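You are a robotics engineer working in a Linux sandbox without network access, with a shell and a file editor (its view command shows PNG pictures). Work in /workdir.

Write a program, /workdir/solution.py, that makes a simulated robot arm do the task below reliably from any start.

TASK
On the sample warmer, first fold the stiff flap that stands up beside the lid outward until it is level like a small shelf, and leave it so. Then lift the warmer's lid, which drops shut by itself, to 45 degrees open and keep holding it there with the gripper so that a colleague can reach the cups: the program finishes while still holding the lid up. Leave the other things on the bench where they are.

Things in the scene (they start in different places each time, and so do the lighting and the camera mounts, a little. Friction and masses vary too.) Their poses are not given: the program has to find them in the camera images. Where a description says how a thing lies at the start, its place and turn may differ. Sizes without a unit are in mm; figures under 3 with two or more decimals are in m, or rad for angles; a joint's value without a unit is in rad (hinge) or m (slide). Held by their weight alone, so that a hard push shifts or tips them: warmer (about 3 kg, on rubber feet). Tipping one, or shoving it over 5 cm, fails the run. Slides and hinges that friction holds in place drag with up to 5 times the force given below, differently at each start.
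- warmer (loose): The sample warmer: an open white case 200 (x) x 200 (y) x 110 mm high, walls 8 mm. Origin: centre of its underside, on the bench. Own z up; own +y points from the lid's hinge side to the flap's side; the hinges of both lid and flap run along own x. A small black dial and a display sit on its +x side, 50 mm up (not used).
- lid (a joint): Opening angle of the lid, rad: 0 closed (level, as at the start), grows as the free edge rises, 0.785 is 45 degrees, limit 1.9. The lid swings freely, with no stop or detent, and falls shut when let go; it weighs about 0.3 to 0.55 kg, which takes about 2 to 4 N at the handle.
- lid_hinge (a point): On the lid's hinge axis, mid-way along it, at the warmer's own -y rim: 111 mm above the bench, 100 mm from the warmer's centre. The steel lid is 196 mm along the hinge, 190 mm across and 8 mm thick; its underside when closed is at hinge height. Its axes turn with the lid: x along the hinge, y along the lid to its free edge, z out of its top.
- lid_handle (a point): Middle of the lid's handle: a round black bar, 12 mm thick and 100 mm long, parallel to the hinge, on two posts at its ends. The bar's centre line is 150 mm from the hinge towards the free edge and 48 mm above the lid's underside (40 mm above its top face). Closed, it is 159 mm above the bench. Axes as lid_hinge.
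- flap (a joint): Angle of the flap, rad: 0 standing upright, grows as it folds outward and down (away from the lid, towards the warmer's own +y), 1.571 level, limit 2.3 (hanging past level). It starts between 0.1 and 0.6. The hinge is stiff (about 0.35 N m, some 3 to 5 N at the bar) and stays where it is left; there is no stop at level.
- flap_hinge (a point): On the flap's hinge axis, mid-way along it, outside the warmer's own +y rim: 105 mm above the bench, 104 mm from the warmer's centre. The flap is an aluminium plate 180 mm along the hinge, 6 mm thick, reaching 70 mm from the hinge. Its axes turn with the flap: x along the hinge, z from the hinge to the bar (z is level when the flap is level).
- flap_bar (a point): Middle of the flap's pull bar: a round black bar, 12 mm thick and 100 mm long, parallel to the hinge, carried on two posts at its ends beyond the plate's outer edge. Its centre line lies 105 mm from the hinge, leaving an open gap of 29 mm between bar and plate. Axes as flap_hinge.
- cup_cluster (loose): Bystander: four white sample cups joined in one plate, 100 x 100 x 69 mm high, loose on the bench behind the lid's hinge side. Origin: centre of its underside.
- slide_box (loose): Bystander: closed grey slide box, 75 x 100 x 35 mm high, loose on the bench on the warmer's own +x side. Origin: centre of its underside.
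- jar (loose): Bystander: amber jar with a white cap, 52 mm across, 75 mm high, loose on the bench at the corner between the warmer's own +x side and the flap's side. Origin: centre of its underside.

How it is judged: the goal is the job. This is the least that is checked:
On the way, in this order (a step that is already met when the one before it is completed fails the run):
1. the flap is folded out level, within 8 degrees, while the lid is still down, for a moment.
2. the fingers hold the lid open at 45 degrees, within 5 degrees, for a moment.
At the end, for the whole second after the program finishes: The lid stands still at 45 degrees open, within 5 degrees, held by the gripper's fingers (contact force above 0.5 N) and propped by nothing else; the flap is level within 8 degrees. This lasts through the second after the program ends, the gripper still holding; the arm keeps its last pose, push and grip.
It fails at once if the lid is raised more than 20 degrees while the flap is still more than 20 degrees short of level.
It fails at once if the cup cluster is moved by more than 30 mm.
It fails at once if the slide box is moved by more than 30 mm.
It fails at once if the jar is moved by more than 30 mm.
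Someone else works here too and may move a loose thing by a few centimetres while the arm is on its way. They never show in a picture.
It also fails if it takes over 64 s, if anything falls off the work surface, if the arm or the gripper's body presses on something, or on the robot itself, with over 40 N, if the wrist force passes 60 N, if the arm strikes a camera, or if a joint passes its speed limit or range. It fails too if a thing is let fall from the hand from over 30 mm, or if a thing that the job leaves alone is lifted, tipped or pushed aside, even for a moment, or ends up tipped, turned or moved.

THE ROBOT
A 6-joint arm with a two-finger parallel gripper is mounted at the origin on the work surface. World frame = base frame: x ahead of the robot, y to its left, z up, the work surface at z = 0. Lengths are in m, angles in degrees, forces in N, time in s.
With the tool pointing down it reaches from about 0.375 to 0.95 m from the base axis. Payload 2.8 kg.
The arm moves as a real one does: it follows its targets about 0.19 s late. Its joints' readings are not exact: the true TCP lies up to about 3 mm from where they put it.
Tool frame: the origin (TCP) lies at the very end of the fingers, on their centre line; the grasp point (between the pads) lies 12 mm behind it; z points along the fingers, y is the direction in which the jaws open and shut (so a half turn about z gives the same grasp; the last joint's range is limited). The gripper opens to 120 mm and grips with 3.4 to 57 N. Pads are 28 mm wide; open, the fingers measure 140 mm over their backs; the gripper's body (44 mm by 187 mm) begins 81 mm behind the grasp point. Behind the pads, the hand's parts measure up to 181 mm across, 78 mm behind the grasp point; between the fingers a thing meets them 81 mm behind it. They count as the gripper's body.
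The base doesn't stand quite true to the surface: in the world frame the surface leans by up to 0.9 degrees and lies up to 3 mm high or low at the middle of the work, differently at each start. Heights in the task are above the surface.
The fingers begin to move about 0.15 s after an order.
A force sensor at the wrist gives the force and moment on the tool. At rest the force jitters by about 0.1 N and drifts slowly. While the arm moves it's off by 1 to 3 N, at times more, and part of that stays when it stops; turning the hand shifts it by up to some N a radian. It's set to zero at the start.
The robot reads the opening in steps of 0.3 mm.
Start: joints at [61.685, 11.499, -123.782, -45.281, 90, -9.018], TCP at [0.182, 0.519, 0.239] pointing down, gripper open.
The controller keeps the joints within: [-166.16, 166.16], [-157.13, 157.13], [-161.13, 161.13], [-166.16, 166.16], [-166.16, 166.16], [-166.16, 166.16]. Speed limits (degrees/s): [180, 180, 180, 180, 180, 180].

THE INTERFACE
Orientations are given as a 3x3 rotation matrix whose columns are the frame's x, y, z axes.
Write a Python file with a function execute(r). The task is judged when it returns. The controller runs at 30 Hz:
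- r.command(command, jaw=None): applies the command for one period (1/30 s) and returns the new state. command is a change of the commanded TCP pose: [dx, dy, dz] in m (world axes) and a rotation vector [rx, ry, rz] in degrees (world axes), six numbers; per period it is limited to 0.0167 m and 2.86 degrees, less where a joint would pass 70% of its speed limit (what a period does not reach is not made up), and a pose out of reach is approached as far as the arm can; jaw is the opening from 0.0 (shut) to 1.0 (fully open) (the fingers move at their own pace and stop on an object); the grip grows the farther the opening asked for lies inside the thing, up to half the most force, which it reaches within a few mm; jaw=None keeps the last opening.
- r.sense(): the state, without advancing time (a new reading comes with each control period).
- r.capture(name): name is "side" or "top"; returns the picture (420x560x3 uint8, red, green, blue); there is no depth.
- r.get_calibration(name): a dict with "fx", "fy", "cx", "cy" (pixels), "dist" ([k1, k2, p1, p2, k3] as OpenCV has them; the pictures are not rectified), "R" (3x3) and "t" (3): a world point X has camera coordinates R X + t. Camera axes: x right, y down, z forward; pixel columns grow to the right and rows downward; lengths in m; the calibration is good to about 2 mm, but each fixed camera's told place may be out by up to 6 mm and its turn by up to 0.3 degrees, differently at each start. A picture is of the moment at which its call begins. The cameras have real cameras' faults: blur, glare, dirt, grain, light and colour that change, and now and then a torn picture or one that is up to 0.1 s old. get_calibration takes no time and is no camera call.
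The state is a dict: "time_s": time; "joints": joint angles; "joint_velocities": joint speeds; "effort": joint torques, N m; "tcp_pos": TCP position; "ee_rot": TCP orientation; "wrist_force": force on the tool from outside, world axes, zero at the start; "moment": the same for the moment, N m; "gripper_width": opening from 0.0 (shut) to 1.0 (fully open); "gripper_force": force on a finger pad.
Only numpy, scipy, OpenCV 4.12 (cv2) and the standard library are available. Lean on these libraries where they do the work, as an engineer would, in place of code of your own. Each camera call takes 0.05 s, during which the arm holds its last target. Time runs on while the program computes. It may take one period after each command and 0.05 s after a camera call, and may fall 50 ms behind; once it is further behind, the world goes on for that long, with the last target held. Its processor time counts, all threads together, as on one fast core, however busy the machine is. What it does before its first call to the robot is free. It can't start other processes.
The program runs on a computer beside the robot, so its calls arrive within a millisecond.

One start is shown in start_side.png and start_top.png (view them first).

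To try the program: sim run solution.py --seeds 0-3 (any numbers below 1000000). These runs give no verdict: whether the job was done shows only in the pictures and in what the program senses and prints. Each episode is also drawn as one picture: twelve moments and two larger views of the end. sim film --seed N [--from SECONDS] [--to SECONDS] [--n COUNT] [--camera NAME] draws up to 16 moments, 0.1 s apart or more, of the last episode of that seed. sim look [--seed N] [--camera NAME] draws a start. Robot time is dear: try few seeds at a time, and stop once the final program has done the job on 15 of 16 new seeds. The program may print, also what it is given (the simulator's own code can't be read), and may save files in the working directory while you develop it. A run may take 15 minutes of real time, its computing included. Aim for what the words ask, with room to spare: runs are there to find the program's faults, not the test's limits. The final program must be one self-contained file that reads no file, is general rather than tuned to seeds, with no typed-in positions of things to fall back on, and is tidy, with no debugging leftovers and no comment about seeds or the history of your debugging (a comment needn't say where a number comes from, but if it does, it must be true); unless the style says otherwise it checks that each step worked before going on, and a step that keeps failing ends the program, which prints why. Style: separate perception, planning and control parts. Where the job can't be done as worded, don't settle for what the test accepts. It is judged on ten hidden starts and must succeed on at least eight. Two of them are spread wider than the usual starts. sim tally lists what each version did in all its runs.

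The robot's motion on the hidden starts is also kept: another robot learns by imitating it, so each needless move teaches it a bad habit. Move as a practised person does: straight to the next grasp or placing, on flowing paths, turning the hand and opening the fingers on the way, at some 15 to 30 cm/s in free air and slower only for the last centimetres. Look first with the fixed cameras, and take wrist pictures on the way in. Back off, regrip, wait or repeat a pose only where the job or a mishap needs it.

View /workdir/start_side.png

View /workdir/start_top.png

```bash
cd /workdir; ls -la; sim --help; sim run --help; sim look --help; sim film --help; nproc; python3 -V
```

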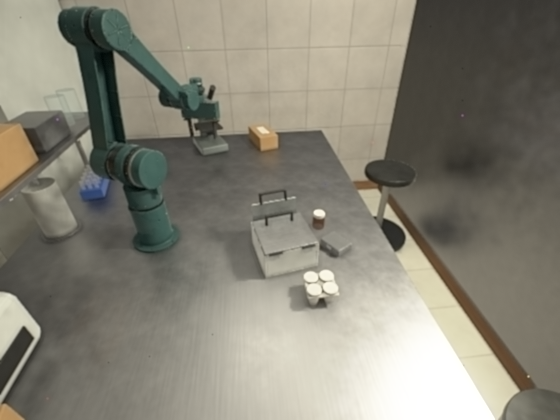

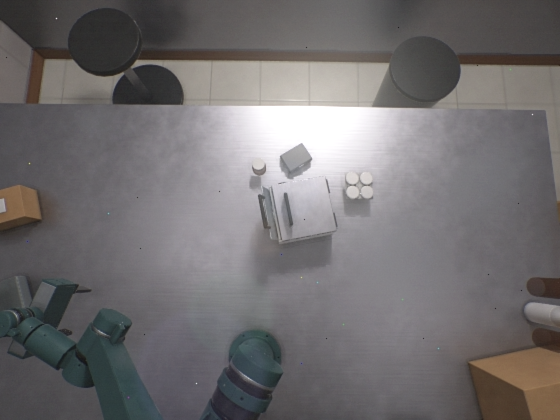

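```text
total 492
drwxr-xr-x  3 agent agent   4096 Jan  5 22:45 .
drwxr-xr-x 23 root  root    4096 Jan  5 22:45 ..
drwxr-xr-x  2 agent agent   4096 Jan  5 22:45 pics
-rw-r--r--  1 agent agent 226421 Jan  1  1970 start_side.png
-rw-r--r--  1 agent agent 259001 Jan  1  1970 start_top.png
usage: sim [-h] {run,look,film,tally} ...

positional arguments:
  {run,look,film,tally}

options:
  -h, --help            show this help message and exit
usage: sim run [-h] [--seeds SEEDS] [--film] program

positional arguments:
  program

options:
  -h, --help     show this help message and exit
  --seeds SEEDS
  --film
usage: sim look [-h] [--seed SEED] [--camera CAMERA]

options:
  -h, --help       show this help message and exit
  --seed SEED
  --camera CAMERA
usage: sim film [-h] [--seed SEED] [--from START] [--to STOP] [--n N]
                [--camera CAMERA]

options:
  -h, --help       show this help message and exit
  --seed SEED
  --from START
  --to STOP
  --n N
  --camera CAMERA
4
Python 3.13.15
```

```bash
cd /workdir; sim tally; for s in 1 2 3 4 5 6; do sim look --seed $s; done; ls -la . pics
python3 -c "
import cv2,numpy as np
a=cv2.imread('start_side.png')[170:320,220:370];b=cv2.imread('start_top.png')[130:280,235:385]
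cv2.imwrite('z.png',np.hstack([cv2.resize(x,None,fx=5,fy=5,interpolation=cv2.INTER_CUBIC) for x in (a,b)]))"
```

View /workdir/z.png

```text
no runs yet
picture: /workdir/pics/look_1.png
picture: /workdir/pics/look_2.png
picture: /workdir/pics/look_3.png
picture: /workdir/pics/look_4.png
picture: /workdir/pics/look_5.png
picture: /workdir/pics/look_6.png
.:
total 492
drwxr-xr-x  3 agent agent   4096 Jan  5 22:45 .
drwxr-xr-x 23 root  root    4096 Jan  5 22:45 ..
drwxr-xr-x  2 agent agent   4096 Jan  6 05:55 pics
-rw-r--r--  1 agent agent 226421 Jan  1  1970 start_side.png
-rw-r--r--  1 agent agent 259001 Jan  1  1970 start_top.png

pics:
total 1392
drwxr-xr-x 2 agent agent   4096 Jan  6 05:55 .
drwxr-xr-x 3 agent agent   4096 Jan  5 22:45 ..
-rw-r--r-- 1 agent agent 225469 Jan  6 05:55 look_1.png
-rw-r--r-- 1 agent agent 228398 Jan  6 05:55 look_2.png
-rw-r--r-- 1 agent agent 229887 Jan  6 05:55 look_3.png
-rw-r--r-- 1 agent agent 254941 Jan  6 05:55 look_4.png
-rw-r--r-- 1 agent agent 243213 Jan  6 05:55 look_5.png
-rw-r--r-- 1 agent agent 221088 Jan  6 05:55 look_6.png
```

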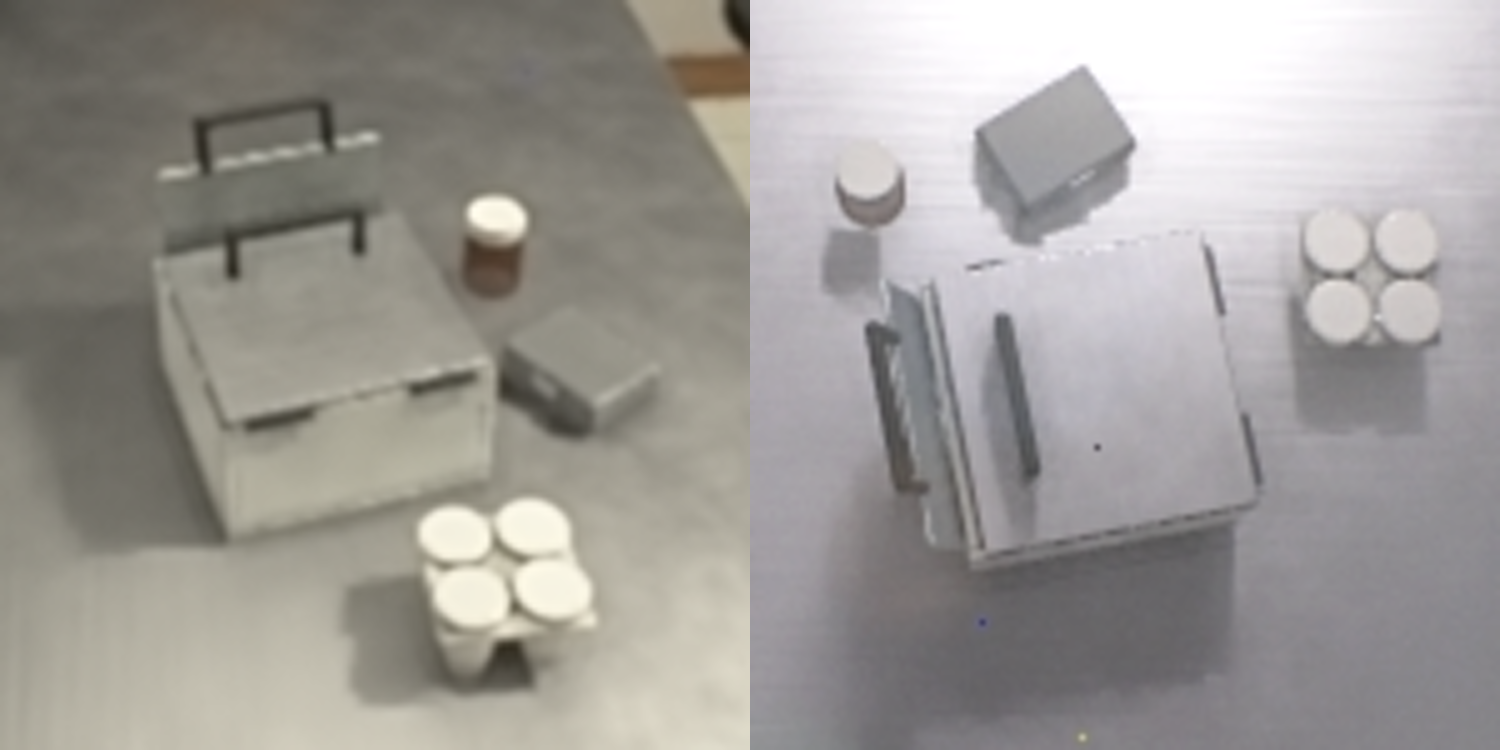

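```bash
cd /workdir; mkdir -p looks; for s in $(seq 0 15); do for c in top side; do p=$(sim look --seed $s --camera $c | awk '{print $2}'); cp $p looks/${c}_$s.png; done; done; sim tally
python3 -c "
import cv2,numpy as np
for c in ('top','side'):
  im=[cv2.imread(f'looks/{c}_{s}.png') for s in range(16)]
  print(im[0].shape)
  cv2.imwrite(f'm_{c}.png',np.vstack([np.hstack(im[i*4:i*4+4]) for i in range(4)]))"
```

View /workdir/m_top.png

View /workdir/m_side.png

```text
no runs yet
(420, 560, 3)
(420, 560, 3)
```

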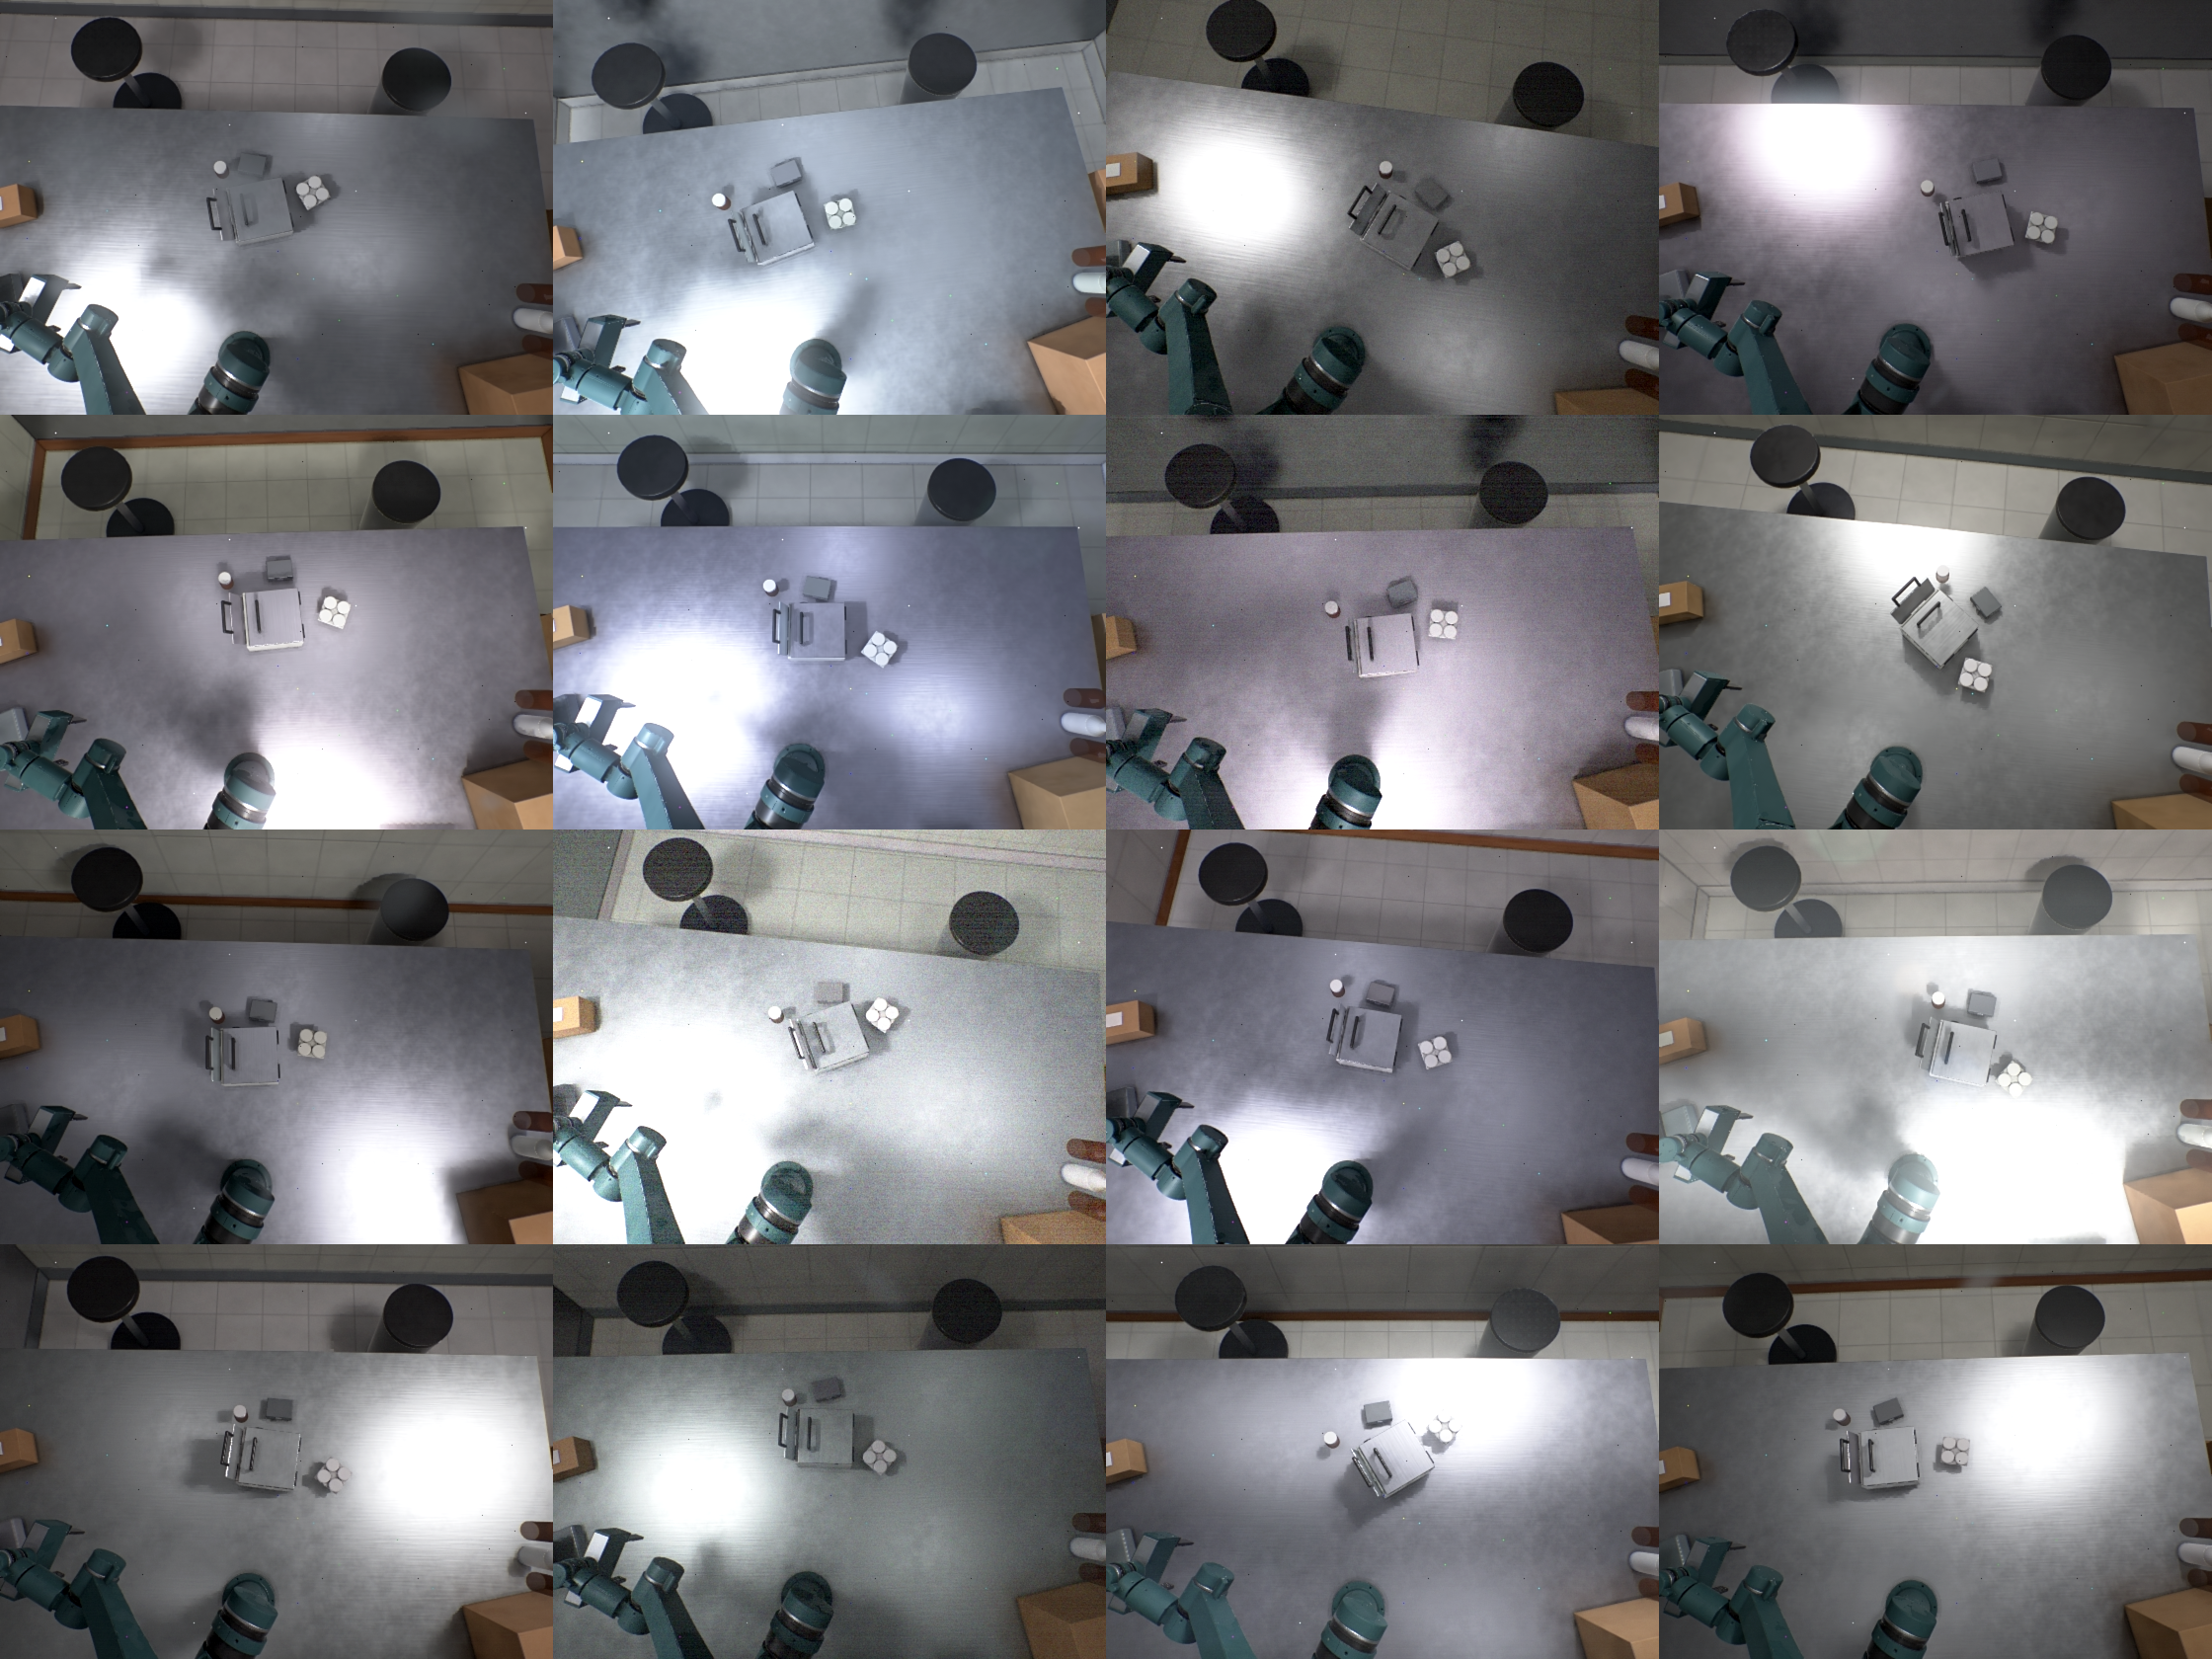

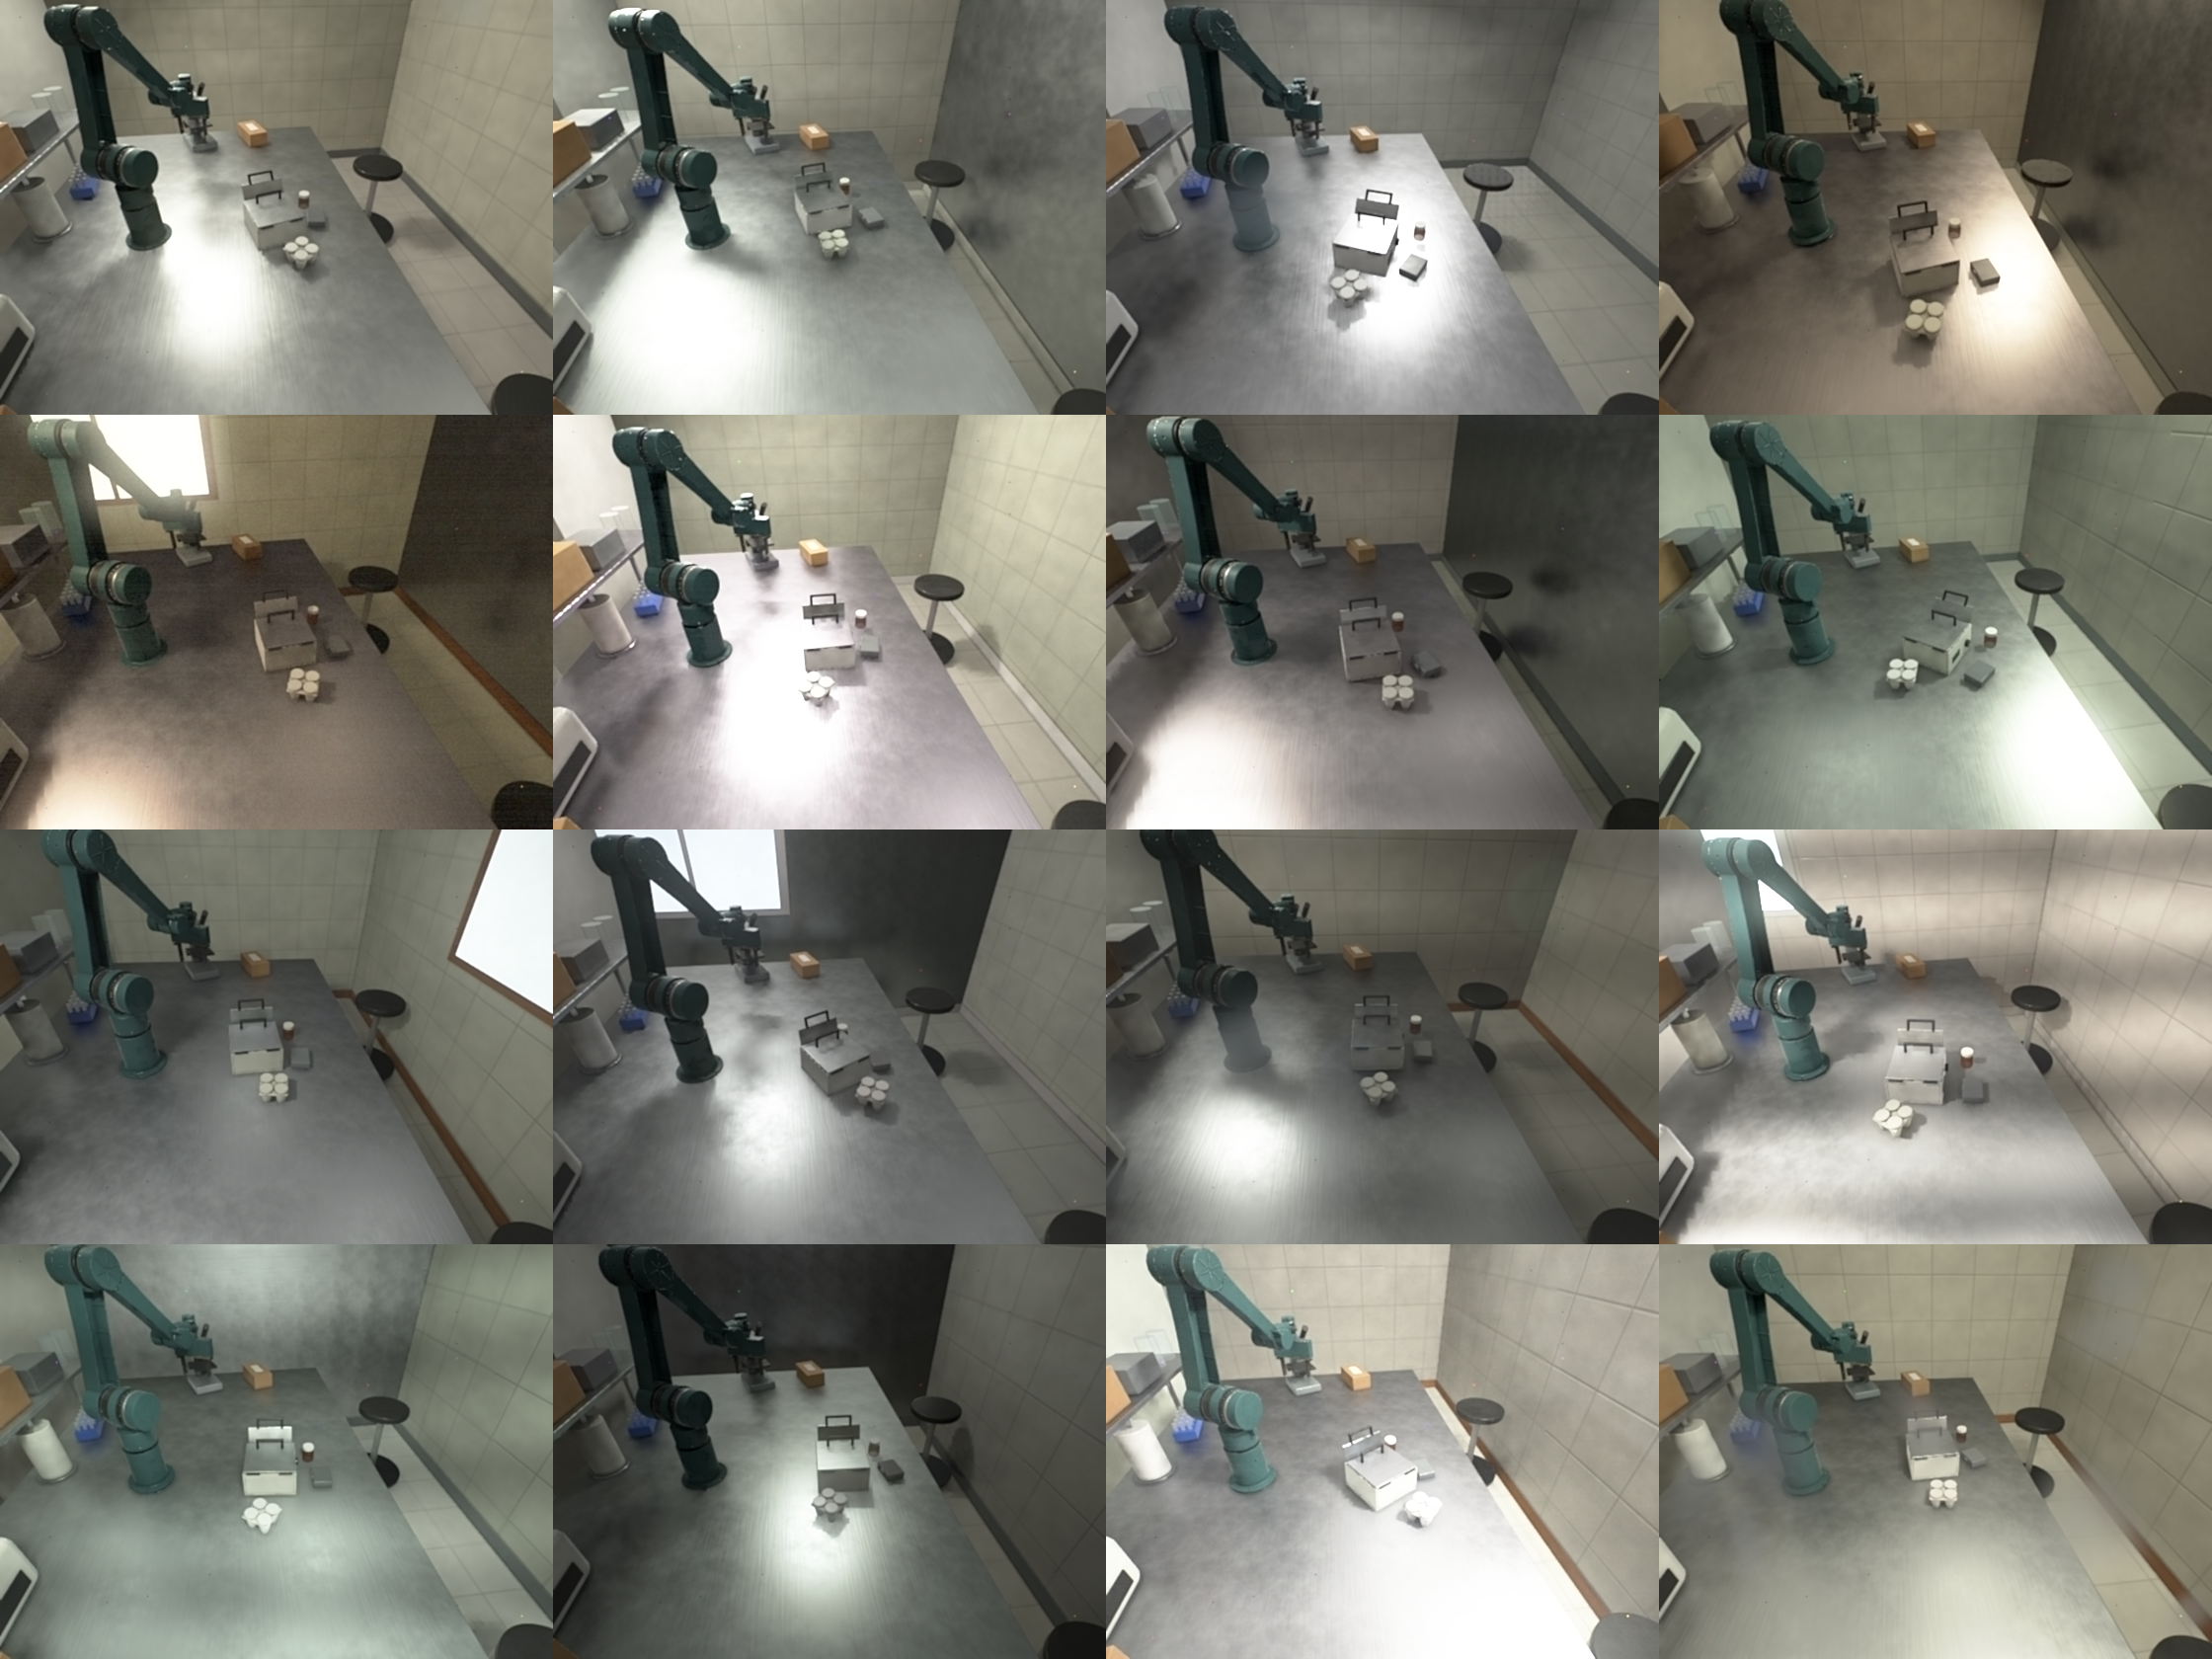

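```bash
cd /workdir; mkdir -p data; cat > grab.py <<'E'
import pickle,time,numpy as np
def execute(r):
    d={'cal':{c:r.get_calibration(c) for c in('top','side')},'im':[{c:r.capture(c) for c in('top','side')} for _ in range(3)],'s':r.sense()}
    tag='%06d'%(abs(d['cal']['top']['t'][0])*1e7%1e6)
    pickle.dump(d,open(f'/workdir/data/g_{tag}.pkl','wb'));print(tag)
E
time sim run grab.py --seeds 0-9; ls data; python3 -c "
import pickle,glob,numpy as np
np.set_printoptions(precision=4,suppress=True)
for i,f in enumerate(sorted(glob.glob('data/g*'))):
  d=pickle.load(open(f,'rb'))
  if i==0: print(d['cal'],d['s'])
  print([(-np.array(c['R']).T@c['t'],c['fx']) for c in d['cal'].values()],d['s']['tcp_pos'])
"
```

```text
seed 0: ran (1.6 s)
  peaks (forces smoothed over 0.04 s; joint_speed as a share of its limit): {'wrist_N': 0.03, 'joint_speed': 0.0}
  printed:
    146548
seed 1: ran (1.6 s)
  peaks (forces smoothed over 0.04 s; joint_speed as a share of its limit): {'wrist_N': 0.14, 'joint_speed': 0.0}
  printed:
    443531
seed 2: ran (1.6 s)
  peaks (forces smoothed over 0.04 s; joint_speed as a share of its limit): {'wrist_N': 0.13, 'joint_speed': 0.0}
  printed:
    531391
seed 3: ran (1.6 s)
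  peaks (forces smoothed over 0.04 s; joint_speed as a share of its limit): {'wrist_N': 0.26, 'joint_speed': 0.0}
  printed:
    147949
seed 4: ran (1.6 s)
  peaks (forces smoothed over 0.04 s; joint_speed as a share of its limit): {'wrist_N': 1.13, 'joint_speed': 0.01}
  printed:
    949199
seed 5: ran (1.6 s)
  peaks (forces smoothed over 0.04 s; joint_speed as a share of its limit): {'wrist_N': 0.03, 'joint_speed': 0.0}
  printed:
    090767
seed 6: ran (1.6 s)
  peaks (forces smoothed over 0.04 s; joint_speed as a share of its limit): {'wrist_N': 1.12, 'joint_speed': 0.01}
  printed:
    012111
seed 7: ran (1.6 s)
  peaks (forces smoothed over 0.04 s; joint_speed as a share of its limit): {'wrist_N': 1.12, 'joint_speed': 0.01}
  printed:
    423333
seed 8: ran (1.6 s)
  peaks (forces smoothed over 0.04 s; joint_speed as a share of its limit): {'wrist_N': 1.13, 'joint_speed': 0.01}
  printed:
    126156
seed 9: ran (1.6 s)
  peaks (forces smoothed over 0.04 s; joint_speed as a share of its limit): {'wrist_N': 1.13, 'joint_speed': 0.01}
  printed:
    484820
10 run
g_012111.pkl
g_090767.pkl
g_126156.pkl
g_146548.pkl
g_147949.pkl
g_423333.pkl
g_443531.pkl
g_484820.pkl
g_531391.pkl
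g_949199.pkl
{'top': {'fx': 342.6325, 'fy': 342.23875, 'cx': 279.8675, 'cy': 208.63375, 'dist': array([-0.0539,  0.0591, -0.0008,  0.0007, -0.0192]), 'R': array([[-0.0196, -0.9998,  0.004 ],
       [-0.9778,  0.0183, -0.2088],
       [ 0.2086, -0.008 , -0.978 ]]), 't': array([-0.1012,  0.5601,  1.1668])}, 'side': {'fx': 305.9816666666667, 'fy': 305.795, 'cx': 280.67833333333334, 'cy': 213.79333333333335, 'dist': array([0., 0., 0., 0., 0.]), 'R': array([[ 0.9919, -0.1266, -0.009 ],
       [-0.0806, -0.5741, -0.8148],
       [ 0.098 ,  0.8089, -0.5797]]), 't': array([-0.5337,  0.1104,  1.2435])}} {'time_s': 0.3, 'joints': array([  61.6904,   11.7721, -124.1503,  -45.0229,   90.0023,   -9.0193]), 'joint_velocities': array([-0.157 ,  0.6361, -0.7079,  0.5759, -0.0911,  0.0281]), 'effort': array([ -0.3912, -23.0075,  15.222 ,  -3.813 ,  -0.018 ,   0.0249]), 'tcp_pos': array([0.1794, 0.5149, 0.2321]), 'ee_rot': array([[ 0.3303,  0.9438, -0.0075],
       [ 0.9438, -0.3304, -0.0138],
       [-0.0155, -0.0025, -0.9999]]), 'wrist_force': array([-0.2154, -0.346 ,  0.889 ]), 'moment': array([ 0.0228, -0.0149, -0.0013]), 'gripper_force': 0.0, 'gripper_width': 1.0001332445036641}
[(array([ 0.3023, -0.1022,  1.2585]), 342.6325), (array([ 0.4164, -1.0101,  0.806 ]), 305.9816666666667)] [0.1794 0.5149 0.2321]
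[(array([ 0.2974, -0.1204,  1.2859]), 342.6325), (array([ 0.4129, -1.0454,  0.8193]), 305.9816666666667)] [0.1812 0.5181 0.2376]
[(array([ 0.2999, -0.0877,  1.2907]), 342.6325), (array([ 0.4353, -1.013 ,  0.8144]), 305.9816666666667)] [0.1794 0.5149 0.2321]
[(array([ 0.2942, -0.1142,  1.2762]), 342.6325), (array([ 0.4065, -1.0385,  0.8131]), 305.9816666666667)] [0.1812 0.5181 0.2375]
[(array([ 0.3008, -0.1206,  1.2839]), 342.6325), (array([ 0.4117, -1.0247,  0.803 ]), 305.9816666666667)] [0.1797 0.5152 0.2345]
[(array([ 0.2692, -0.119 ,  1.2633]), 342.6325), (array([ 0.3932, -1.0475,  0.801 ]), 305.9816666666667)] [0.1795 0.5149 0.2321]
[(array([ 0.3088, -0.0818,  1.2581]), 342.6325), (array([ 0.4329, -1.0336,  0.8159]), 305.9816666666667)] [0.1809 0.5176 0.2349]
[(array([ 0.3208, -0.1018,  1.2737]), 342.6325), (array([ 0.4068, -1.0064,  0.8219]), 305.9816666666667)] [0.1794 0.5149 0.2321]
[(array([ 0.2877, -0.1246,  1.2552]), 342.6325), (array([ 0.4056, -1.0319,  0.8116]), 305.9816666666667)] [0.1809 0.5176 0.2348]
[(array([ 0.3212, -0.1086,  1.2841]), 342.6325), (array([ 0.4065, -1.0206,  0.8187]), 305.9816666666667)] [0.1794 0.5149 0.2321]

real	0m15.226s
user	0m0.041s
sys	0m0.007s
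```

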